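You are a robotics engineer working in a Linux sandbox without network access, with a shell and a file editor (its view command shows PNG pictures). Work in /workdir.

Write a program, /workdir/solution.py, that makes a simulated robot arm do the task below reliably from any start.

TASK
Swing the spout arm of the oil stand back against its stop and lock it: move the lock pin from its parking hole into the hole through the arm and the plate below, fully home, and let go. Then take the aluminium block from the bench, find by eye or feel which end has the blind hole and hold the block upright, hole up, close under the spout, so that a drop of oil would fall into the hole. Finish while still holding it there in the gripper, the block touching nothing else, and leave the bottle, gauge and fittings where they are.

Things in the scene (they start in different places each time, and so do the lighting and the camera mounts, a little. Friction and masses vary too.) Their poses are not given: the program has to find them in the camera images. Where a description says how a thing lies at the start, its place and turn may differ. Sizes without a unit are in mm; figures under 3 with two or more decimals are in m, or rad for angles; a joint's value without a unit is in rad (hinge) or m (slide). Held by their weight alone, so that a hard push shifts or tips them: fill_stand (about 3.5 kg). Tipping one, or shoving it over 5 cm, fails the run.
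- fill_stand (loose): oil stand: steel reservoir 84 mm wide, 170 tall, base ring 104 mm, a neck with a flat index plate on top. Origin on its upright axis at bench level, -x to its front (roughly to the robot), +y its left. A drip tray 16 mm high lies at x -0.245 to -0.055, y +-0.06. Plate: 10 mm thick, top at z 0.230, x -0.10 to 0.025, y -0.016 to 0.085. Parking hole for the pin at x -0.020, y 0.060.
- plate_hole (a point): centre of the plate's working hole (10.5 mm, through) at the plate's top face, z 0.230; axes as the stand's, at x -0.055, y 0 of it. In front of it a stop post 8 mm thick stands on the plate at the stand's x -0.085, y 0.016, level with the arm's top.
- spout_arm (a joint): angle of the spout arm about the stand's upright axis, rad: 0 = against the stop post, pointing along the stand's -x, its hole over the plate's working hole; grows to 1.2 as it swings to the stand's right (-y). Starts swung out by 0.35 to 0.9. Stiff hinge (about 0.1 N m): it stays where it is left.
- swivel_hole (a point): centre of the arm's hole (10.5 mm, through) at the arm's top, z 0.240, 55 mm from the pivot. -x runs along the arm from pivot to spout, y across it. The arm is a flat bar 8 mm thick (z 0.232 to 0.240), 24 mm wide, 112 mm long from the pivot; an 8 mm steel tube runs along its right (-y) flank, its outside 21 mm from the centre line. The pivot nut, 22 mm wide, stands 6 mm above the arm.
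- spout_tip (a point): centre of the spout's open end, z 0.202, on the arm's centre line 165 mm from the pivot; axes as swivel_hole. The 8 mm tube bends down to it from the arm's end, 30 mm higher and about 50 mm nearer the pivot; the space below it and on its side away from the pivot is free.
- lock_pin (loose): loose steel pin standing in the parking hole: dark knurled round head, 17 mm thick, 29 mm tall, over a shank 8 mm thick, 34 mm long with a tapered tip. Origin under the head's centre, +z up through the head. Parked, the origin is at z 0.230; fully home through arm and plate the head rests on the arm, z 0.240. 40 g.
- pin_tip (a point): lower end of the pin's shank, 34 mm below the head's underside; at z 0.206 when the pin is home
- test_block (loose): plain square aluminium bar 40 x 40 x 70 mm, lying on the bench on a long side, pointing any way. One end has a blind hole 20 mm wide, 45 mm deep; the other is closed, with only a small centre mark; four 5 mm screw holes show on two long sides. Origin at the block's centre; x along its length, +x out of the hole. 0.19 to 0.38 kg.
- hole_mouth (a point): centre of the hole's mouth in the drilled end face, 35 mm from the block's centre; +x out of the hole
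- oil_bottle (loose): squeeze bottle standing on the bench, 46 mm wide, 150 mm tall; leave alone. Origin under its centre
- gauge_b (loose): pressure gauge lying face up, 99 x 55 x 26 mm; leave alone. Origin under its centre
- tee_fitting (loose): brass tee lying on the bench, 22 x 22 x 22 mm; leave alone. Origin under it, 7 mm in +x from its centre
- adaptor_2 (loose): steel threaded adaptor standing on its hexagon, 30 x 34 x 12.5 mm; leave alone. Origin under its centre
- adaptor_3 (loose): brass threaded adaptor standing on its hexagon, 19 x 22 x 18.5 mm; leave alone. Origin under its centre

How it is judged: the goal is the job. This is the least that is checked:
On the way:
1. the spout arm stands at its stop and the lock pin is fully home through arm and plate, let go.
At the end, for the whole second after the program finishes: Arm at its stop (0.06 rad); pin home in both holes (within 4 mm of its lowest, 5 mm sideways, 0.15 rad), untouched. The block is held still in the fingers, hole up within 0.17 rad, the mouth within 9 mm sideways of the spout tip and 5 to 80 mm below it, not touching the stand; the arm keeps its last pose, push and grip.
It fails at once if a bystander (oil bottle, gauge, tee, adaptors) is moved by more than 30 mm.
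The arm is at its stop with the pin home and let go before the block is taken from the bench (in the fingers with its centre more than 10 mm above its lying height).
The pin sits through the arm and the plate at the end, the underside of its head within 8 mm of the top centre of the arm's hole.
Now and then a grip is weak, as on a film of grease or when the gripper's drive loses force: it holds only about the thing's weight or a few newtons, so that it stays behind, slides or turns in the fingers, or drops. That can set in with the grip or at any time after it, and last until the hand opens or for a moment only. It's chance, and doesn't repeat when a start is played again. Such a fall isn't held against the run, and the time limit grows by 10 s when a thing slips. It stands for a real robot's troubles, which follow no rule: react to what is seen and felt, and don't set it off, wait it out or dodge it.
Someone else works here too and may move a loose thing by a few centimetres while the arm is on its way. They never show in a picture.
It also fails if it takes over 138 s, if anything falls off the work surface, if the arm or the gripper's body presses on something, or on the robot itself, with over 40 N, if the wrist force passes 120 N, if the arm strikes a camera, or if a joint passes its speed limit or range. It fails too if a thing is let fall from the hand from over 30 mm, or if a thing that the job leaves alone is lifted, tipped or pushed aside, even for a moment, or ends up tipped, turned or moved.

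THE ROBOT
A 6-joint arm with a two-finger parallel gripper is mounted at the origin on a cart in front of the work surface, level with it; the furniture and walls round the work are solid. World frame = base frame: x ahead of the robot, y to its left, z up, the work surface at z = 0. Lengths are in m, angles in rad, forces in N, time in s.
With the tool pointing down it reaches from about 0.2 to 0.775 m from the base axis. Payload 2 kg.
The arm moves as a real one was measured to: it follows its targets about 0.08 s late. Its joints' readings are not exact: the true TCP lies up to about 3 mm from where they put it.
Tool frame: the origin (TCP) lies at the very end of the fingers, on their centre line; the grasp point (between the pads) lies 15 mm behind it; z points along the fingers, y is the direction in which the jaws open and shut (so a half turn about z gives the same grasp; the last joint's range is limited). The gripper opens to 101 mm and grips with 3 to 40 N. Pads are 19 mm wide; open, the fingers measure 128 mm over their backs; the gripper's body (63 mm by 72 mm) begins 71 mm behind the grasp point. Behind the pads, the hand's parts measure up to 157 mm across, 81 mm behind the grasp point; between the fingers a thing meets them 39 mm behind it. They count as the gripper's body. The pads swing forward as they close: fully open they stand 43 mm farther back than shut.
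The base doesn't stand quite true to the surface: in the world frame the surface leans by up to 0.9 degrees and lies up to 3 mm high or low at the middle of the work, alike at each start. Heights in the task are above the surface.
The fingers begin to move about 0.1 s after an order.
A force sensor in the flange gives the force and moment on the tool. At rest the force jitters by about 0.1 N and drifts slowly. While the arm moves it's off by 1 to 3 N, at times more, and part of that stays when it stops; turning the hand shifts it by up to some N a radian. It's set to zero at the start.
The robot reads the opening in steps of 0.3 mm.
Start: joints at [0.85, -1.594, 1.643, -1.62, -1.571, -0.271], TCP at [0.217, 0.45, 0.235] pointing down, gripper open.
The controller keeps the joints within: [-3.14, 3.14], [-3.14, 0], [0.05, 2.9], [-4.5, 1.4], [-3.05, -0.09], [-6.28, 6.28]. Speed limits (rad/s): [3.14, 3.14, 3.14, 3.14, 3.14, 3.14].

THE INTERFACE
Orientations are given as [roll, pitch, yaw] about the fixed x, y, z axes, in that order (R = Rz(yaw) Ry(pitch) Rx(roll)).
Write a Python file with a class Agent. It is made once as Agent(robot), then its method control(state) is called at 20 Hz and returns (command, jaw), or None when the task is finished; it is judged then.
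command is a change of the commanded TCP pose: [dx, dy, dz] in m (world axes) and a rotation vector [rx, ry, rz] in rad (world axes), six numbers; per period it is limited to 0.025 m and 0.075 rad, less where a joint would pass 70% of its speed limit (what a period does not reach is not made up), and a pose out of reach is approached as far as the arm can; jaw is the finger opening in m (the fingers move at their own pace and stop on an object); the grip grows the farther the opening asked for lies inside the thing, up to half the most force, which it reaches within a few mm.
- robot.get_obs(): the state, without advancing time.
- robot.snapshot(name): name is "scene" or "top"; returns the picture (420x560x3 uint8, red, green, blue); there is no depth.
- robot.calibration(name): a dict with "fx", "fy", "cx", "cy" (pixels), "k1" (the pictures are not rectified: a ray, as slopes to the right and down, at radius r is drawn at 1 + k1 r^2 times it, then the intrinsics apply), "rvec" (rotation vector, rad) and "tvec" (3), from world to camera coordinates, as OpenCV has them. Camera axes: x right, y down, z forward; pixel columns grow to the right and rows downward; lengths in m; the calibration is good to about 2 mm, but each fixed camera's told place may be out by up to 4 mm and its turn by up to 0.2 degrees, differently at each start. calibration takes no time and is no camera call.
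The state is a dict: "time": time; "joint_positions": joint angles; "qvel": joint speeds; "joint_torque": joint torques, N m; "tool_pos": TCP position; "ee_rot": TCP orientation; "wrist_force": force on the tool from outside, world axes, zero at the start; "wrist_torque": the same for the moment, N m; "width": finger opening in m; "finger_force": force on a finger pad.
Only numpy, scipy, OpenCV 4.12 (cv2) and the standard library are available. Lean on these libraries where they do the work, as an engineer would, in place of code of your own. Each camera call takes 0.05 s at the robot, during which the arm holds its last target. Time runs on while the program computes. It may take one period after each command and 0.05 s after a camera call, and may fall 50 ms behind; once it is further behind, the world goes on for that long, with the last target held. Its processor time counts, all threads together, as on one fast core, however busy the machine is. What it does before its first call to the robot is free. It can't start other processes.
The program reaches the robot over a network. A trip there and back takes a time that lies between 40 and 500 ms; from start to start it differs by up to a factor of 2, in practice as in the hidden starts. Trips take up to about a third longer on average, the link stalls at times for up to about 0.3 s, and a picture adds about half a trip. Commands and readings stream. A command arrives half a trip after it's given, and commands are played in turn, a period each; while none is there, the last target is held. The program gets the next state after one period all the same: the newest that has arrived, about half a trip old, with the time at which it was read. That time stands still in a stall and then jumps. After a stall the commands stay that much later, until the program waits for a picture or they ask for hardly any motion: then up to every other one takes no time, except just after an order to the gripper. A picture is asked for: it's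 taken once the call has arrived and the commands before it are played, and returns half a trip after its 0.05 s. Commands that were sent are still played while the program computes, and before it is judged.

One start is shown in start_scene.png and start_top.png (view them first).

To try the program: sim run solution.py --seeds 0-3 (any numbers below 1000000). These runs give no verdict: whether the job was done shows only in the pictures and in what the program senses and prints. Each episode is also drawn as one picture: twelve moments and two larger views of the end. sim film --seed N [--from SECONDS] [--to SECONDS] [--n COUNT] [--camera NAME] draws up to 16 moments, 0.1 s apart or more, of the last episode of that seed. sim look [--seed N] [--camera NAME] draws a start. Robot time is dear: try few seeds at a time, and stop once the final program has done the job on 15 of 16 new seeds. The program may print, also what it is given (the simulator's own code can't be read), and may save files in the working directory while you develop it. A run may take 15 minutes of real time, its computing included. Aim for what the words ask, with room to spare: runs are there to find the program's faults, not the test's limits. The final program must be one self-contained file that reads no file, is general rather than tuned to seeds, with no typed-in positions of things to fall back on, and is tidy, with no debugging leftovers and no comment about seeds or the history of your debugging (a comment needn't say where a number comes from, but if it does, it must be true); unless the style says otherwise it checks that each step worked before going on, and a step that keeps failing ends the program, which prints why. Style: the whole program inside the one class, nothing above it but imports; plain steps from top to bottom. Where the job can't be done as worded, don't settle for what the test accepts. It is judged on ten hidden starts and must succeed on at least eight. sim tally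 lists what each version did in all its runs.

View /workdir/start_scene.png

View /workdir/start_top.png

```bash
cd /workdir; ls -la; sim --help; sim run --help; sim film --help; sim look --help; nproc; python3 -V
```

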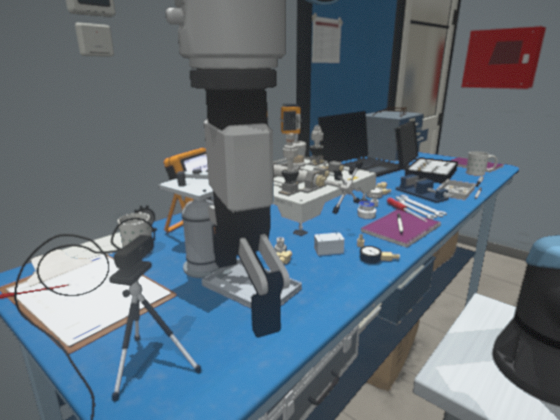

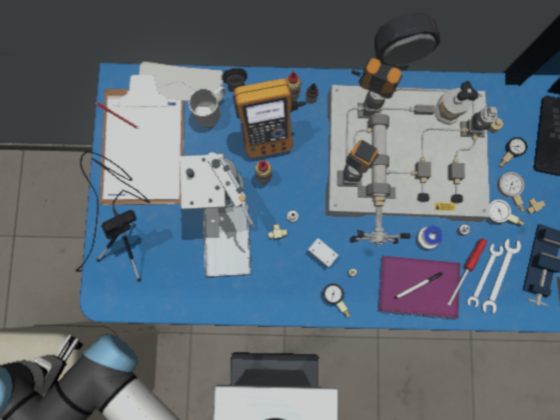

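```text
total 588
drwxr-xr-x  3 agent agent   4096 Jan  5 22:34 .
drwxr-xr-x 23 root  root    4096 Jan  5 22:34 ..
drwxr-xr-x  2 agent agent   4096 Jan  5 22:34 pics
-rw-r--r--  1 agent agent 341605 Jan  1  1970 start_scene.png
-rw-r--r--  1 agent agent 244732 Jan  1  1970 start_top.png
usage: sim [-h] {run,look,film,tally} ...

positional arguments:
  {run,look,film,tally}

options:
  -h, --help            show this help message and exit
usage: sim run [-h] [--seeds SEEDS] [--film] program

positional arguments:
  program

options:
  -h, --help     show this help message and exit
  --seeds SEEDS
  --film
usage: sim film [-h] [--seed SEED] [--from START] [--to STOP] [--n N]
                [--camera CAMERA]

options:
  -h, --help       show this help message and exit
  --seed SEED
  --from START
  --to STOP
  --n N
  --camera CAMERA
usage: sim look [-h] [--seed SEED] [--camera CAMERA]

options:
  -h, --help       show this help message and exit
  --seed SEED
  --camera CAMERA
4
Python 3.13.15
```

```bash
cd /workdir; python3 -c "
import cv2
a=cv2.imread('start_top.png');cv2.imwrite('pics/a.png',cv2.resize(a[130:330,150:400],None,fx=5,fy=5,interpolation=cv2.INTER_CUBIC))
a=cv2.imread('start_scene.png');cv2.imwrite('pics/b.png',cv2.resize(a[140:340,150:420],None,fx=5,fy=5,interpolation=cv2.INTER_CUBIC))
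"; sim look --seed 1; sim tally; ls pics; pip list 2>/dev/null
```

View /workdir/pics/a.png

View /workdir/pics/b.png

```text
picture: /workdir/pics/look_1.png
no runs yet
a.png
b.png
look_1.png
```

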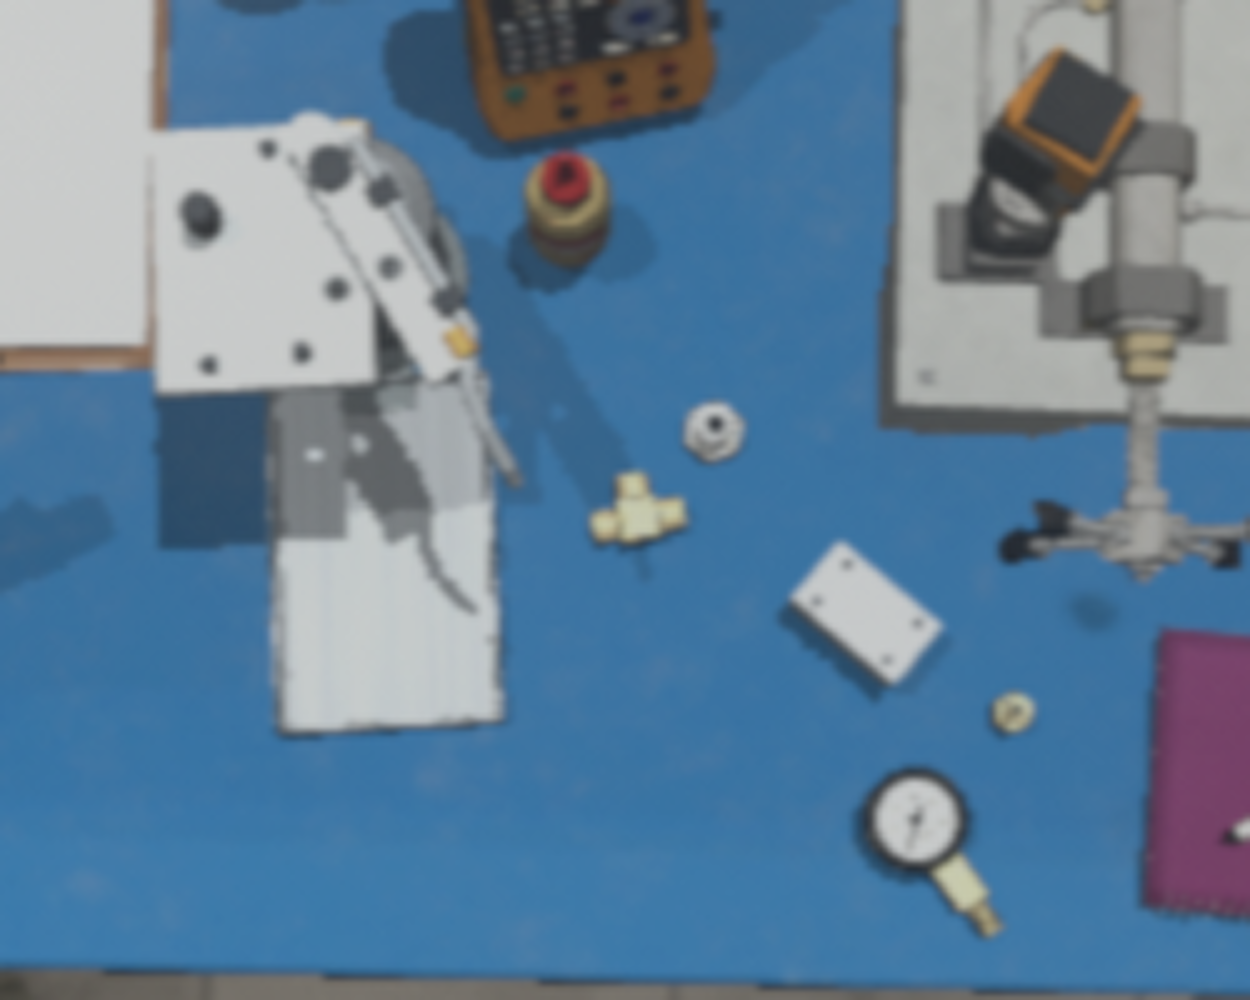

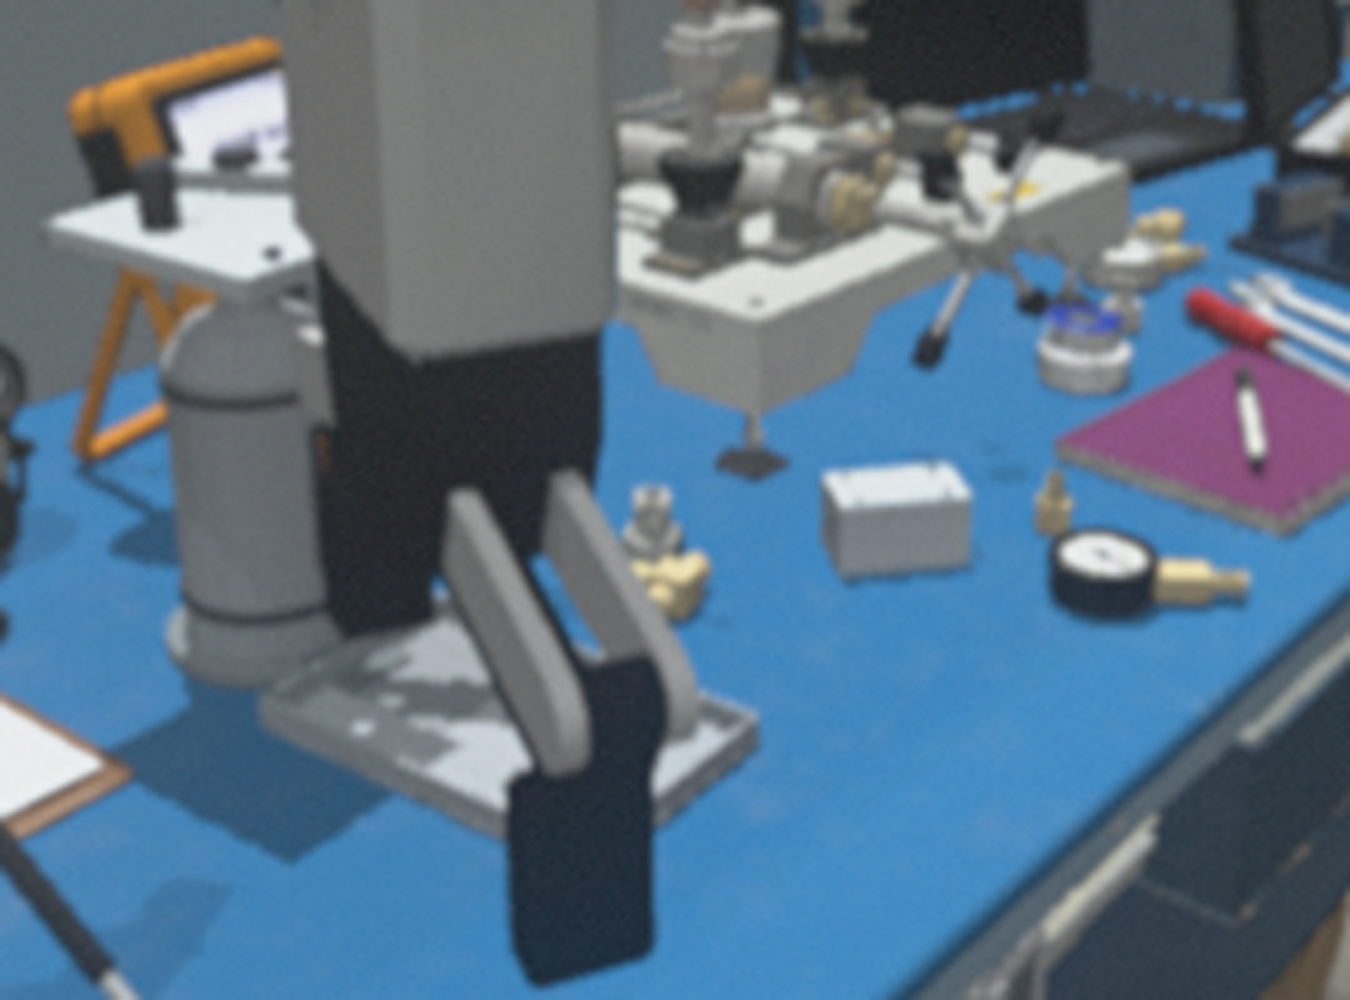

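View /workdir/pics/look_1.png

```bash
cd /workdir; mkdir -p data dev; cat > dev/p0.py <<'E'
import numpy as np, cv2, pickle, time, os
class Agent:
    def __init__(s,r):
        s.r=r; s.g=s.run()
    def control(s,st):
        s.st=st
        return next(s.g,None)
    def run(s):
        np.set_printoptions(precision=4,suppress=True)
        print(s.st)
        for n in ('top','scene'):
            c=s.r.calibration(n);print(c)
            R=cv2.Rodrigues(np.array(c['rvec']))[0];print(R,-R.T@np.array(c['tvec']))
        for i in range(30):
            print(i,s.st['time'],s.st['tool_pos'],s.st['width'],s.st['wrist_force'],s.st['finger_force'])
            yield [0,0,0.01 if i<10 else 0,0,0,0],0.0
E
sim run dev/p0.py --seeds 0
```

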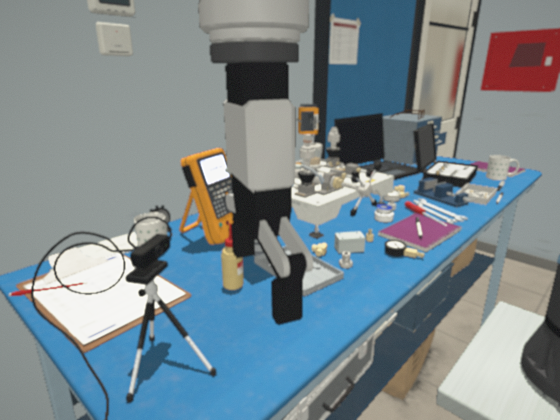

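```text
seed 0: ran (2.97 s)
  peaks (forces smoothed over 0.04 s; joint_speed as a share of its limit): {'wrist_N': 2.1, 'joint_speed': 0.19}
  printed:
    {'time': 0.0, 'joint_positions': array([ 0.8497, -1.5939,  1.6434, -1.6203, -1.5708, -0.2713]), 'qvel': array([ 0.0008, -0.0003, -0.001 , -0.0004, -0.0007, -0.0004]), 'joint_torque': array([  0.4275, -21.7484, -22.4851,  -2.4322,   0.0187,   0.0172]), 'tool_pos': array([0.2174, 0.4503, 0.235 ]), 'ee_rot': array([ 3.1416, -0.    ,  1.121 ]), 'wrist_force': array([0., 0., 0.]), 'wrist_torque': array([-0.0001, -0.0011,  0.0007]), 'finger_force': 0.0, 'width': 0.10082}
    {'fx': 550.0754259885939, 'fy': 550.0754259885939, 'cx': 276.98959955399334, 'cy': 209.4826914292559, 'k1': -0.009449426474048749, 'rvec': array([ 2.1347, -2.1246,  0.2028]), 'tvec': array([0.0259, 0.5977, 1.3642])}
    [[ 0.004  -1.      0.0084]
     [-0.9835 -0.0054 -0.181 ]
     [ 0.181  -0.0075 -0.9835]] [0.3408 0.0393 1.4495]
    {'fx': 381.84391798270343, 'fy': 381.84391798270343, 'cx': 282.4735383041772, 'cy': 204.92815205463782, 'k1': 0.03534689603102901, 'rvec': array([ 0.7602, -2.1255,  1.499 ]), 'tvec': array([0.4192, 0.2483, 0.5993])}
    [[-0.758  -0.6515 -0.0321]
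     [-0.1884  0.2658 -0.9454]
     [ 0.6245 -0.7106 -0.3242]] [-0.0097  0.6329  0.4425]
    0 0.0 [0.2174 0.4503 0.235 ] 0.10082 [0. 0. 0.] 0.0
    1 0.0 [0.2174 0.4503 0.235 ] 0.10082 [0. 0. 0.] 0.0
    2 0.0 [0.2174 0.4503 0.235 ] 0.10082 [0. 0. 0.] 0.0
    3 0.0 [0.2174 0.4503 0.235 ] 0.10082 [0. 0. 0.] 0.0
    4 0.0417 [0.2174 0.4503 0.235 ] 0.10082 [ 0.2385 -0.1765  0.0593] 0.0
    5 0.1167 [0.2174 0.4503 0.235 ] 0.10082 [0.164  0.0084 0.0058] 0.0
    6 0.1667 [0.2174 0.4503 0.235 ] 0.10082 [0.1383 0.0379 0.0709] 0.0
    7 0.2083 [0.2172 0.4501 0.2356] 0.10082 [-0.4044  0.2989 -2.9033] 0.0
    8 0.2583 [0.2171 0.4499 0.2409] 0.10082 [-0.1813  0.7098 -2.3432] 0.0
    9 0.2667 [0.2171 0.4499 0.2422] 0.100536 [ 0.2311 -0.1651 -1.7132] 0.0
    10 0.35 [0.2174 0.4502 0.2582] 0.09514 [-0.0562  1.8382  0.4343] 0.0
    11 0.3833 [0.2174 0.4503 0.2649] 0.092584 [-1.0049  0.3151  0.3463] 0.0
    12 0.4333 [0.2174 0.4503 0.2749] 0.08747200000000001 [-0.4014 -0.3522 -0.094 ] 0.0
    13 0.4833 [0.2174 0.4503 0.2849] 0.081792 [ 0.144  -0.1125 -0.062 ] 0.0
    14 0.55 [0.2174 0.4503 0.2972] 0.07298800000000001 [-0.3102  0.4206 -1.9358] 0.0
    15 0.6 [0.2174 0.4503 0.3067] 0.06560400000000001 [-0.7502 -0.2687 -0.6658] 0.0
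    16 0.6583 [0.2174 0.4503 0.3183] 0.055948000000000005 [-0.6164  0.5559 -0.4724] 0.0
    17 0.7083 [0.2175 0.4504 0.328 ] 0.047144000000000005 [-1.2193 -0.2397  2.0764] 0.0
    18 0.7167 [0.2175 0.4504 0.3294] 0.045724 [-0.6422 -0.1044  1.8973] 0.0
    19 0.7917 [0.2176 0.4505 0.3348] 0.034364000000000006 [-0.386   0.6812  0.1284] 0.0
    20 0.8667 [0.2175 0.4503 0.3351] 0.024992 [-0.0858  0.1877 -0.5488] 0.0
    21 0.9167 [0.2174 0.4503 0.335 ] 0.01846 [ 0.0357  0.4127 -0.3389] 0.0
    22 0.9667 [0.2174 0.4503 0.335 ] 0.012212 [-0.1331 -0.0255 -0.3444] 0.0
    23 0.9833 [0.2174 0.4503 0.335 ] 0.009940000000000001 [ 0.0199  0.2715 -0.3569] 0.0
    24 1.0333 [0.2174 0.4503 0.335 ] 0.0036920000000000004 [ 0.1323  0.3521 -0.225 ] 0.0
    25 1.0667 [0.2174 0.4503 0.335 ] 0.000568 [ 0.0663  0.3556 -0.2454] 0.0
    26 1.1167 [0.2174 0.4503 0.335 ] 0.0 [-0.017   0.4795 -0.3149] 0.0
    27 1.2167 [0.2174 0.4503 0.335 ] -0.0 [ 0.0513  0.3315 -0.2968] 0.0
    28 1.2583 [0.2174 0.4503 0.335 ] -0.0 [ 0.1564  0.2835 -0.2689] 0.0
    29 1.3083 [0.2174 0.4503 0.335 ] -0.0 [ 0.086   0.3851 -0.0854] 0.0
seed 0 drawn, picture: /workdir/pics/film_1_0.png
1 run
```

View /workdir/pics/film_1_0.png

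```bash
cd /workdir; for s in 0 1 2 3 4 5 6 7 8 9 10 11; do sim look --seed $s --camera top; done; ls pics; python3 -c "
import cv2,glob
for f in glob.glob('pics/look*'):print(f,cv2.imread(f).shape)"; sim look --seed 1 --camera foo
```

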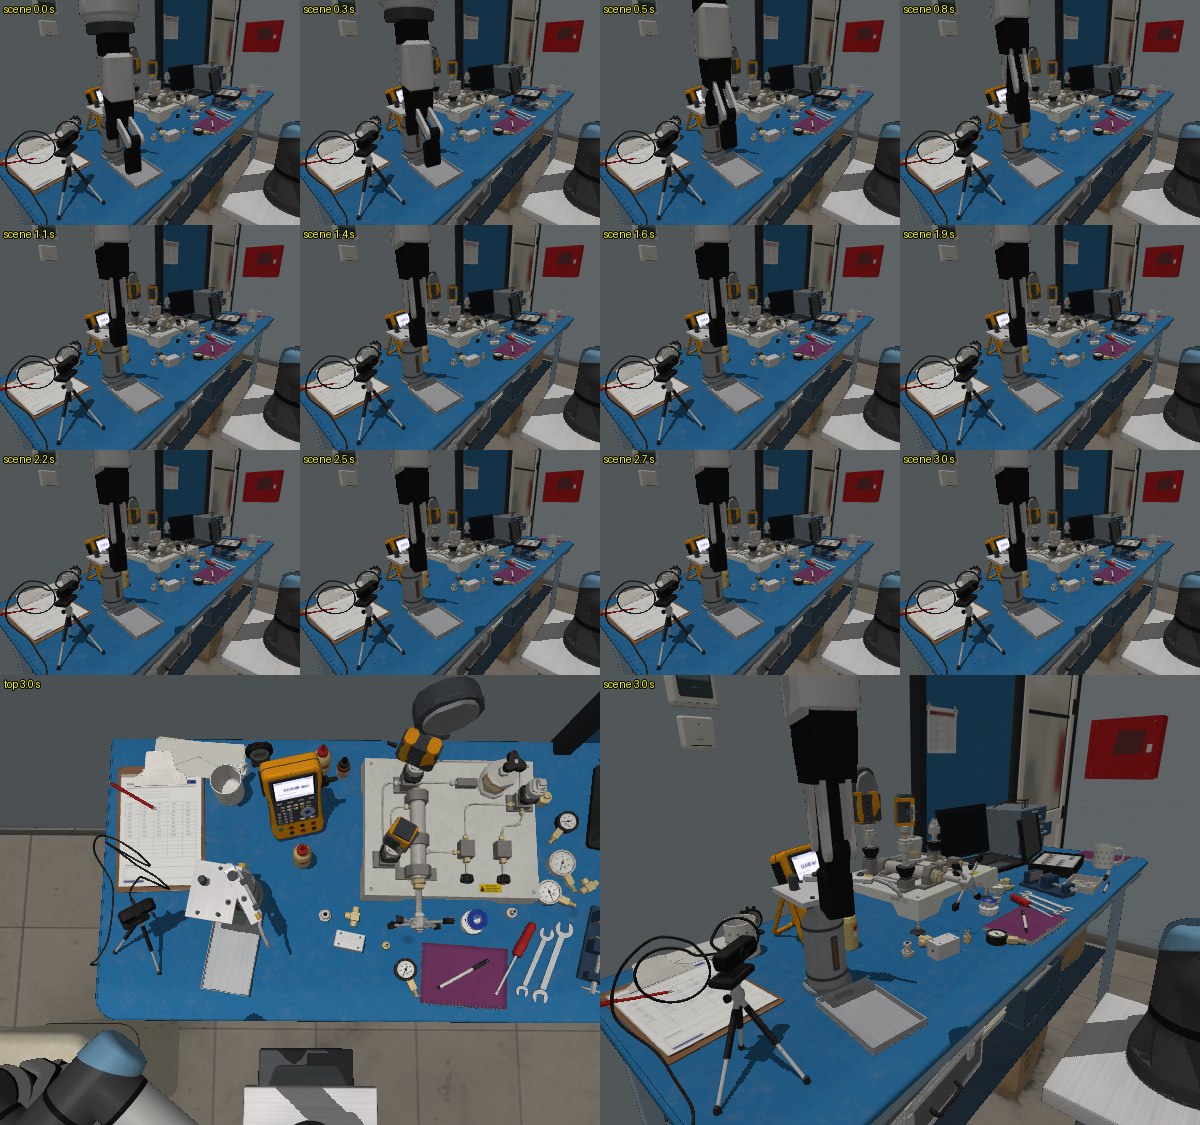

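```text
picture: /workdir/pics/look_2.png
picture: /workdir/pics/look_3.png
picture: /workdir/pics/look_4.png
picture: /workdir/pics/look_5.png
picture: /workdir/pics/look_6.png
picture: /workdir/pics/look_7.png
picture: /workdir/pics/look_8.png
picture: /workdir/pics/look_9.png
picture: /workdir/pics/look_10.png
picture: /workdir/pics/look_11.png
picture: /workdir/pics/look_12.png
picture: /workdir/pics/look_13.png
a.png
b.png
film_1_0.png
look_1.png
look_10.png
look_11.png
look_12.png
look_13.png
look_2.png
look_3.png
look_4.png
look_5.png
look_6.png
look_7.png
look_8.png
look_9.png
pics/look_12.png (420, 560, 3)
pics/look_5.png (420, 560, 3)
pics/look_10.png (420, 560, 3)
pics/look_8.png (420, 560, 3)
pics/look_9.png (420, 560, 3)
pics/look_4.png (420, 560, 3)
pics/look_3.png (420, 560, 3)
pics/look_6.png (420, 560, 3)
pics/look_7.png (420, 560, 3)
pics/look_13.png (420, 560, 3)
pics/look_11.png (420, 560, 3)
pics/look_1.png (420, 560, 3)
pics/look_2.png (420, 560, 3)
refused: cameras: scene, top
```

```bash
cd /workdir; for s in $(seq 12 23); do sim look --seed $s --camera top >/dev/null; done; python3 -c "
import cv2,numpy as np
for k in range(2):
  im=[cv2.resize(cv2.imread(f'pics/look_{i+12*k}.png')[120:340,130:410],None,fx=1.8,fy=1.8,interpolation=cv2.INTER_CUBIC) for i in range(2,14)]
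  cv2.imwrite(f'pics/a{k}.png',np.vstack([np.hstack(im[i*4:i*4+4]) for i in range(3)]))"
```

View /workdir/pics/a0.png

View /workdir/pics/a1.png

```text
[ WARN:0@0.141] global loadsave.cpp:275 findDecoder imread_('pics/look_14.png'): can't open/read file: check file path/integrity
Traceback (most recent call last):
  File "<string>", line 4, in <module>
    im=[cv2.resize(cv2.imread(f'pics/look_{i+12*k}.png')[120:340,130:410],None,fx=1.8,fy=1.8,interpolation=cv2.INTER_CUBIC) for i in range(2,14)]
                   ~~~~~~~~~~~~~~~~~~~~~~~~~~~~~~~~~~~~~^^^^^^^^^^^^^^^^^
TypeError: 'NoneType' object is not subscriptable
```

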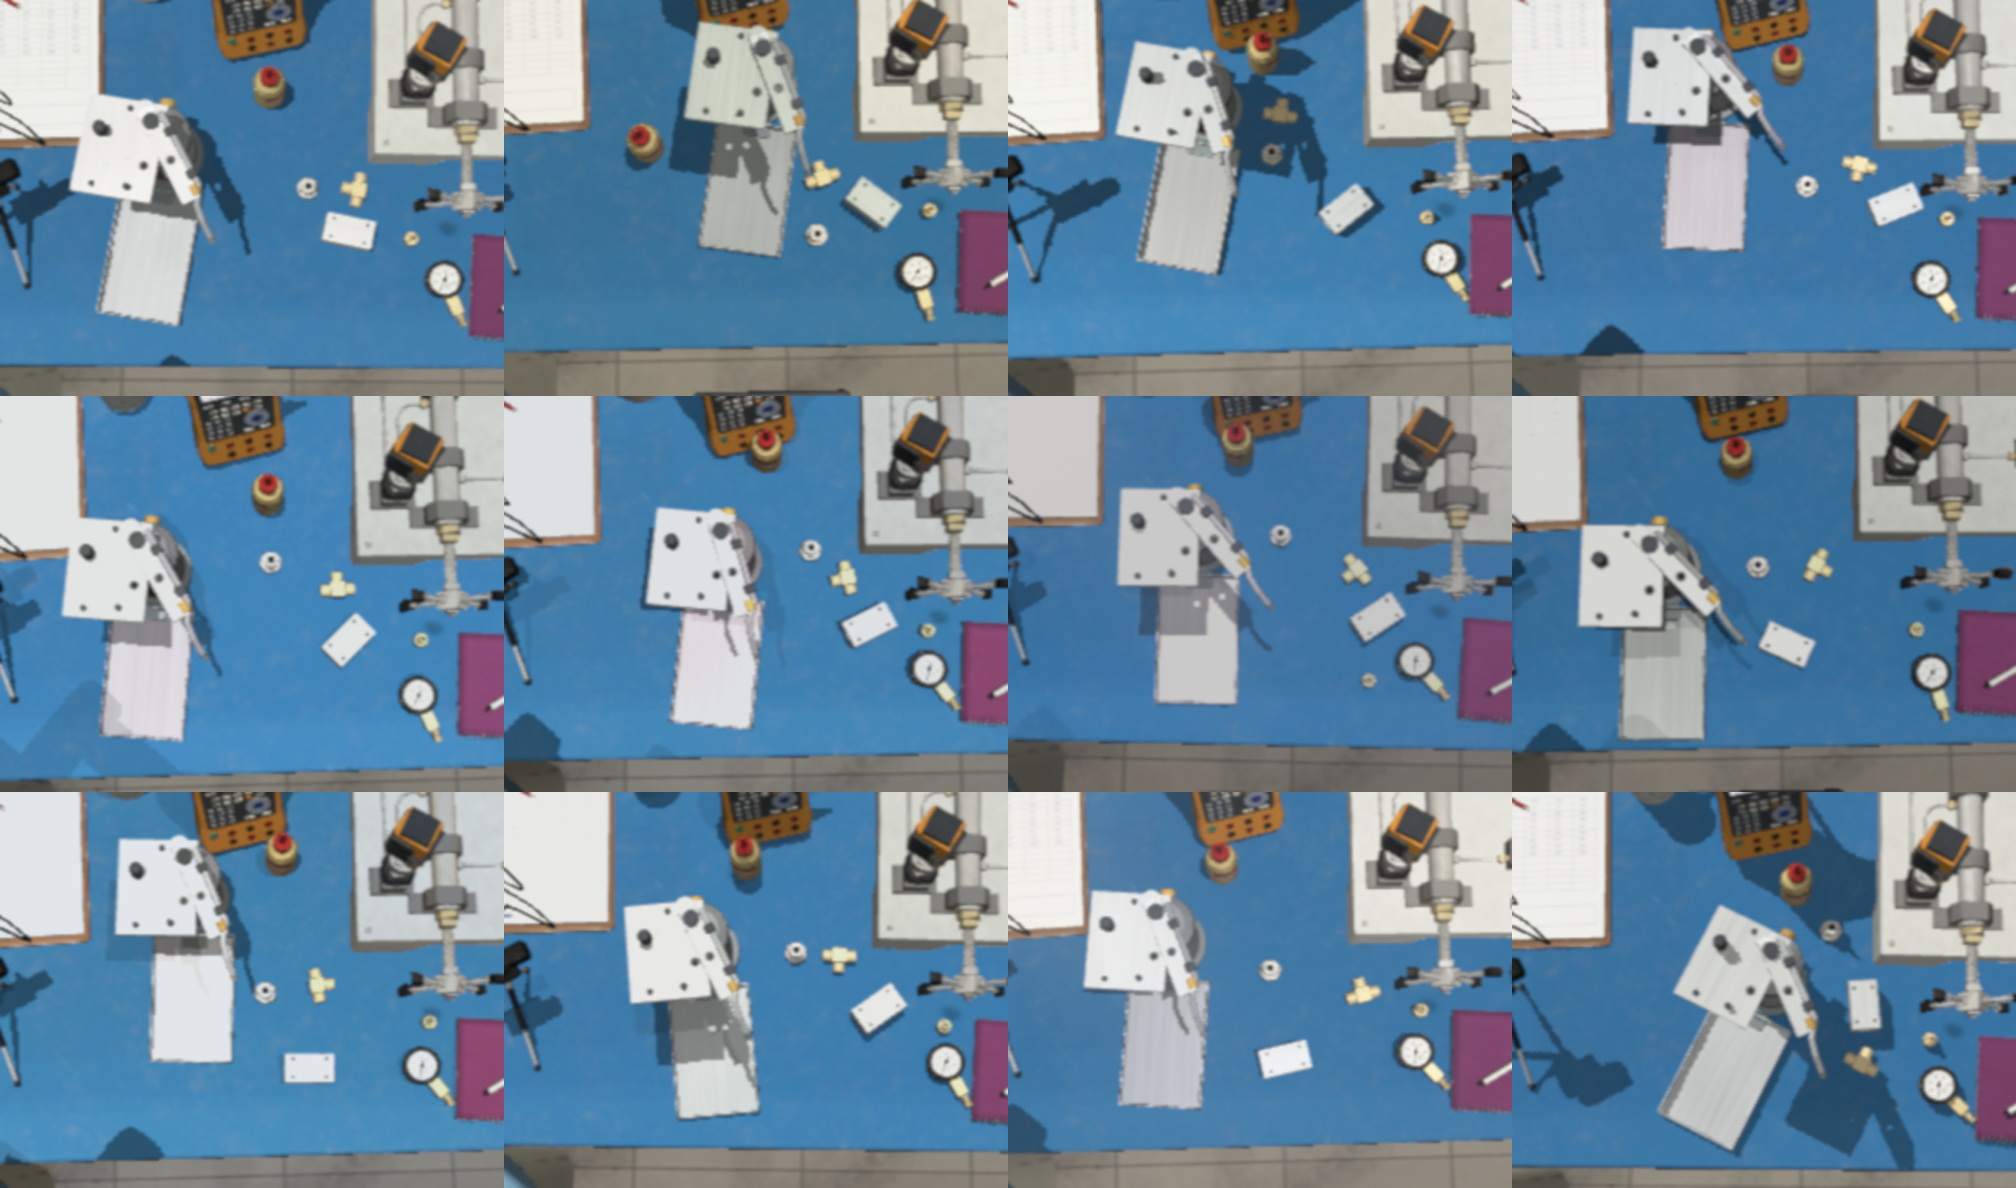

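```text
The path /workdir/pics/a1.png does not exist. Please provide a valid path.
```

```bash
cd /workdir; ls -la pics dev data; sim look --seed 12 --camera top; sim tally
```

```text
data:
total 8
drwxr-xr-x 2 agent agent 4096 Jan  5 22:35 .
drwxr-xr-x 5 agent agent 4096 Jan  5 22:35 ..

dev:
total 12
drwxr-xr-x 2 agent agent 4096 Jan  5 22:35 .
drwxr-xr-x 5 agent agent 4096 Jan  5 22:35 ..
-rw-r--r-- 1 agent agent  615 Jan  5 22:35 p0.py

pics:
total 11464
drwxr-xr-x 2 agent agent    4096 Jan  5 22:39 .
drwxr-xr-x 5 agent agent    4096 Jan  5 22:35 ..
-rw-r--r-- 1 agent agent  790700 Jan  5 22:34 a.png
-rw-r--r-- 1 agent agent 2578432 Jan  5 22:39 a0.png
-rw-r--r-- 1 agent agent 1237962 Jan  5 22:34 b.png
-rw-r--r-- 1 agent agent  703262 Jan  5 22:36 film_1_0.png
-rw-r--r-- 1 agent agent  340924 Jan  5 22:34 look_1.png
-rw-r--r-- 1 agent agent  249740 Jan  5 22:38 look_10.png
-rw-r--r-- 1 agent agent  246001 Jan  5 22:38 look_11.png
-rw-r--r-- 1 agent agent  250301 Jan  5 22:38 look_12.png
-rw-r--r-- 1 agent agent  255223 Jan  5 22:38 look_13.png
-rw-r--r-- 1 agent agent  251964 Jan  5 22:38 look_15.png
-rw-r--r-- 1 agent agent  248631 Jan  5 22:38 look_16.png
-rw-r--r-- 1 agent agent  251576 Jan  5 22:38 look_17.png
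-rw-r--r-- 1 agent agent  244690 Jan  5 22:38 look_18.png
-rw-r--r-- 1 agent agent  251255 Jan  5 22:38 look_19.png
-rw-r--r-- 1 agent agent  251503 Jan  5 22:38 look_2.png
-rw-r--r-- 1 agent agent  246459 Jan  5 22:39 look_20.png
-rw-r--r-- 1 agent agent  250587 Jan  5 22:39 look_21.png
-rw-r--r-- 1 agent agent  249457 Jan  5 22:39 look_22.png
-rw-r--r-- 1 agent agent  247101 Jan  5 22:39 look_23.png
-rw-r--r-- 1 agent agent  249955 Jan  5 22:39 look_24.png
-rw-r--r-- 1 agent agent  252328 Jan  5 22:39 look_25.png
-rw-r--r-- 1 agent agent  253995 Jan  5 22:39 look_26.png
-rw-r--r-- 1 agent agent  252844 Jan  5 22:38 look_3.png
-rw-r--r-- 1 agent agent  257515 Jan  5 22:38 look_4.png
-rw-r--r-- 1 agent agent  252250 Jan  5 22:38 look_5.png
-rw-r--r-- 1 agent agent  251172 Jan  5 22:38 look_6.png
-rw-r--r-- 1 agent agent  251590 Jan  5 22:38 look_7.png
-rw-r--r-- 1 agent agent  244355 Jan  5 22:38 look_8.png
-rw-r--r-- 1 agent agent  252512 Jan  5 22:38 look_9.png
picture: /workdir/pics/look_27.png
version 1, dev/p0.py: 1 runs, on seeds 0; peak wrist force 2 N, highest fall 0 mm, largest shift of a thing to be left alone 0 mm
The program as it stands hasn't run.
```

```bash
cd /workdir; python3 -c "
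import cv2,numpy as np
im=[cv2.resize(cv2.imread(f'pics/look_{i}.png')[120:340,130:410],None,fx=1.8,fy=1.8,interpolation=cv2.INTER_CUBIC) for i in range(15,27)]
cv2.imwrite(f'pics/a1.png',np.vstack([np.hstack(im[i*4:i*4+4]) for i in range(3)]))"
```

View /workdir/pics/a1.png

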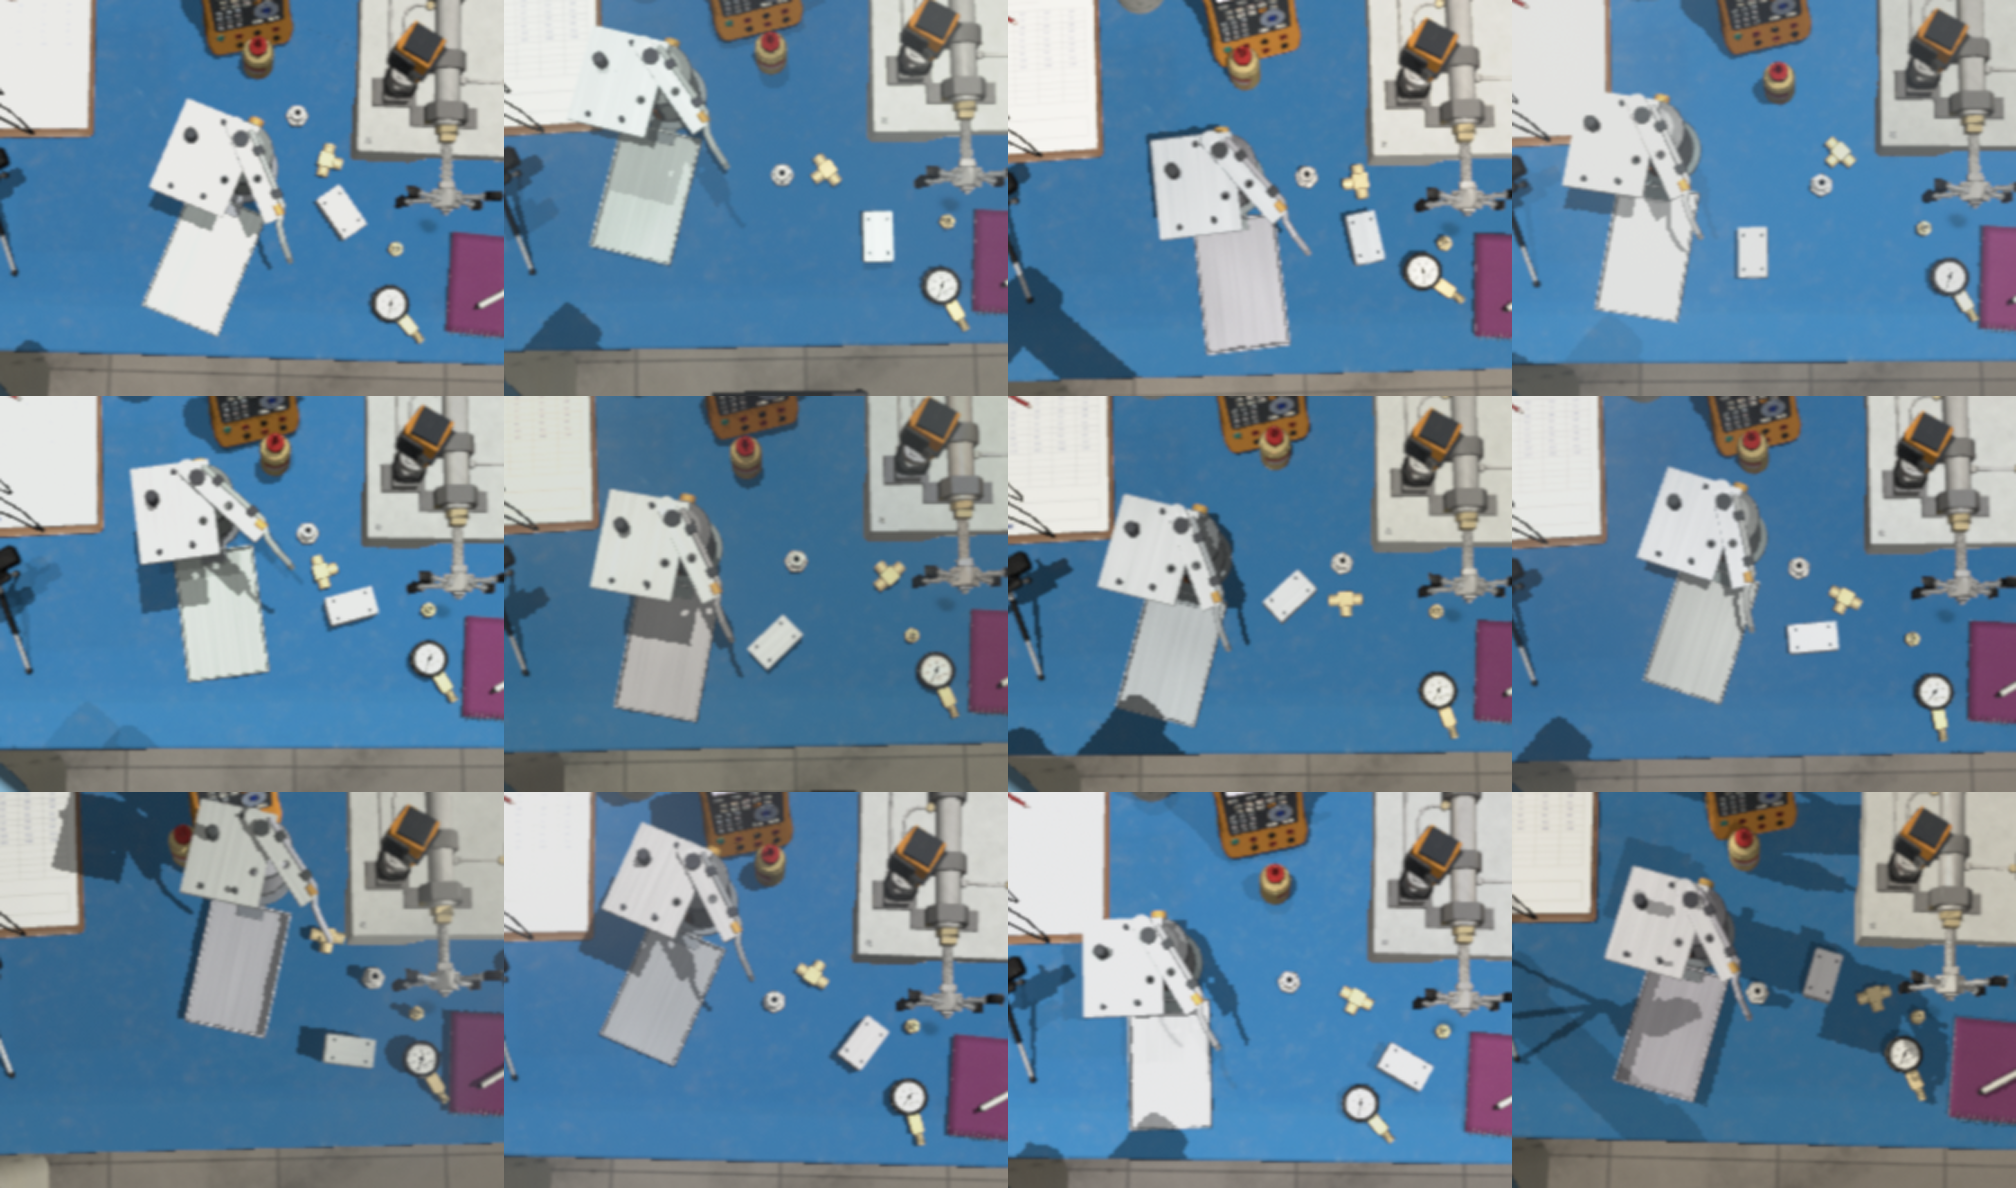

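```bash
cd /workdir; cat > dev/p1.py <<'E'
import numpy as np, cv2, pickle, time, os
from scipy.spatial.transform import Rotation as Rot
class Agent:
    def __init__(s,r):
        s.r=r; s.g=s.run(); s.rec=[]; s.jaw=0.101
    def control(s,st):
        s.st=st
        return next(s.g,None)
    def move(s,p,R):
        d=np.array(p)-s.p; w=(R*s.R.inv()).as_rotvec()
        n=int(max(np.linalg.norm(d)/0.25,np.linalg.norm(w)/0.9,0.3)*20)+1
        for k in np.diff((1-np.cos(np.linspace(0,np.pi,n+1)))/2): yield np.r_[d,w]*k,s.jaw
        s.p=np.array(p);s.R=R
    def wait(s,t):
        for i in range(int(t*20)): yield np.zeros(6),s.jaw
    def snap(s,n,tag):
        im=s.r.snapshot(n); st=s.r.get_obs(); s.rec.append((tag,n,im,st)); print(tag,n,st['time'],st['tool_pos']-s.p,st['width'],st['wrist_force'],st['joint_positions'])
    def run(s):
        np.set_printoptions(precision=4,suppress=True,linewidth=200)
        cal={n:s.r.calibration(n) for n in('top','scene')}
        s.p=s.st['tool_pos'].copy(); s.R=Rot.from_euler('xyz',s.st['ee_rot'])
        k=len([f for f in os.listdir('/workdir/data') if f.startswith('a')])
        down=lambda y:Rot.from_euler('xyz',[np.pi,0,y])
        s.snap('top','start')
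        if k==0:
            for yaw in (0.893,-0.677):
                yield from s.move([0.217,0.45,0.26],down(yaw))
                for j in (0.101,0.055,0.04,0.017,0.0)[::1 if yaw>0 else -1]:
                    s.jaw=j; yield from s.wait(0.7); s.snap('scene',f'hand{yaw}_{j}')
        s.jaw=0
        yield from s.move([0.34,0.12,0.2],Rot.from_rotvec([0.5,0,0])*down(1.0))
        yield from s.move([0.37,0.03,0.12],Rot.from_rotvec([0.7,0,0])*down(1.57))
        yield from s.wait(0.3)
        s.snap('top','show');s.snap('scene','show')
        pickle.dump((cal,s.rec),open(f'/workdir/data/a{k}.pkl','wb'))
E
sim run dev/p1.py --seeds 3; ls data
```

```text
seed 3: ran (20.32 s)
  peaks (forces smoothed over 0.04 s; joint_speed as a share of its limit): {'wrist_N': 1.67, 'joint_speed': 0.69}; upsets: ['test_block was moved 25 mm at 17.8 s']
  printed:
    start top 0.3583 [0. 0. 0.] 0.10082 [-0.0195 -0.2147 -0.0293] [ 0.8497 -1.5939  1.6434 -1.6203 -1.5708 -0.2713]
    hand0.893_0.101 scene 1.9417 [-0.  0. -0.] 0.10082 [ 0.0111 -0.5985 -0.956 ] [ 0.8499 -1.5959  1.5816 -1.5564 -1.5708 -0.0431]
    hand0.893_0.055 scene 3.175 [ 0.  0. -0.] 0.055096000000000006 [-0.1067 -0.3523 -0.8138] [ 0.8499 -1.5959  1.5816 -1.5564 -1.5708 -0.0431]
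    hand0.893_0.04 scene 4.4333 [-0.  0. -0.] 0.040044 [-0.1533 -0.7999 -0.8906] [ 0.8499 -1.5959  1.5816 -1.5564 -1.5708 -0.0431]
    hand0.893_0.017 scene 5.675 [-0.  0. -0.] 0.01704 [ 0.1781 -0.8179 -0.9674] [ 0.8499 -1.5959  1.5816 -1.5564 -1.5708 -0.0431]
    hand0.893_0.0 scene 6.9083 [ 0.  0. -0.] -0.0 [-0.1347 -0.6857 -0.7797] [ 0.8499 -1.5959  1.5816 -1.5564 -1.5708 -0.0431]
    hand-0.677_0.0 scene 9.95 [ 0.  0. -0.] -0.0 [-0.4023 -2.1088 -0.7987] [ 0.8499 -1.5959  1.5816 -1.5564 -1.5708  1.5269]
    hand-0.677_0.017 scene 11.1583 [ 0. -0. -0.] 0.01704 [-0.363  -1.8744 -0.935 ] [ 0.8499 -1.5959  1.5816 -1.5564 -1.5708  1.5269]
    hand-0.677_0.04 scene 12.4 [ 0.  0. -0.] 0.040044 [-0.3725 -2.0041 -0.8189] [ 0.8499 -1.5959  1.5816 -1.5564 -1.5708  1.5269]
    hand-0.677_0.055 scene 13.5917 [-0.  0. -0.] 0.055096000000000006 [-0.3538 -1.8792 -1.0783] [ 0.8499 -1.5959  1.5816 -1.5564 -1.5708  1.5269]
    hand-0.677_0.101 scene 14.8417 [-0.  0. -0.] 0.10082 [-0.8772 -1.8308 -1.3128] [ 0.8499 -1.5959  1.5816 -1.5564 -1.5708  1.5269]
    show top 18.3583 [-0.0096  0.0259  0.0048] -0.0 [-0.0873 -0.1314  0.5905] [-0.7822 -1.8014  2.1849 -1.4623 -1.0715 -2.3326]
    show scene 18.875 [-0.0096  0.0259  0.0048] -0.0 [-0.0746 -0.5247  0.6331] [-0.7822 -1.8014  2.1849 -1.4623 -1.0715 -2.3326]
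seed 3 drawn, picture: /workdir/pics/film_2_3.png
1 run
a0.pkl
```

```bash
cd /workdir; cat > dev/u.py <<'E'
import numpy as np, cv2, pickle
from scipy.spatial.transform import Rotation as Rot
np.set_printoptions(precision=4,suppress=True,linewidth=200)
def proj(c,P):
    R=cv2.Rodrigues(np.array(c['rvec']))[0];X=np.atleast_2d(P)@R.T+c['tvec'];u=X[:,:2]/X[:,2:]
    u=u*(1+c['k1']*(u**2).sum(1,keepdims=True));return u*[c['fx'],c['fy']]+[c['cx'],c['cy']]
def ray(c,px):
    R=cv2.Rodrigues(np.array(c['rvec']))[0];d=(np.array(px,float)-[c['cx'],c['cy']])/[c['fx'],c['fy']];u=d.copy()
    for i in range(5):u=d/(1+c['k1']*(u@u))
    v=R.T@np.r_[u,1];return -R.T@c['tvec'],v/np.linalg.norm(v)
def tri(rs):
    A=sum(np.eye(3)-np.outer(v,v) for o,v in rs);b=sum((np.eye(3)-np.outer(v,v))@o for o,v in rs);return np.linalg.solve(A,b)
def plane(c,im,o,a,b,na,nb):
    i,j=np.mgrid[:nb,:na];P=o+j[...,None]*a+i[...,None]*b;u=proj(c,P.reshape(-1,3)).reshape(nb,na,2).astype('f4')
    return cv2.remap(im,u,None,cv2.INTER_CUBIC)
E
python3 - <<'E'
import sys;sys.path.insert(0,'dev')
from u import *
cal,rec=pickle.load(open('data/a0.pkl','rb'))
ims=[]
for k,(tag,n,im,st) in enumerate(rec[1:11]):
    R=Rot.from_euler('xyz',st['ee_rot']).as_matrix();a=R[:,0] if k<5 else R[:,1]
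    s=.0004;o=st['tool_pos']-a*200*s-R[:,2]*400*s
    v=plane(cal[n],im,o,a*s,R[:,2]*s,400,450)[...,::-1].copy()
    v=(255*(v/255)**.7).astype('u1')
    for x in range(0,400,25):
        for y in range(0,450,25): cv2.circle(v,(x,y),1,(0,0,255) if x==200 or y==400 else (0,255,0),-1)
    ims.append(v)
cv2.imwrite('pics/a.png',np.vstack([np.hstack(ims[:5]),np.hstack(ims[5:])]))
cv2.imwrite('pics/b.png',cv2.resize(np.hstack([rec[-2][2][100:400,150:450],rec[-1][2][80:380,170:500]])[...,::-1],None,fx=3,fy=3,interpolation=cv2.INTER_CUBIC))
E
```

View /workdir/pics/a.png

View /workdir/pics/b.png

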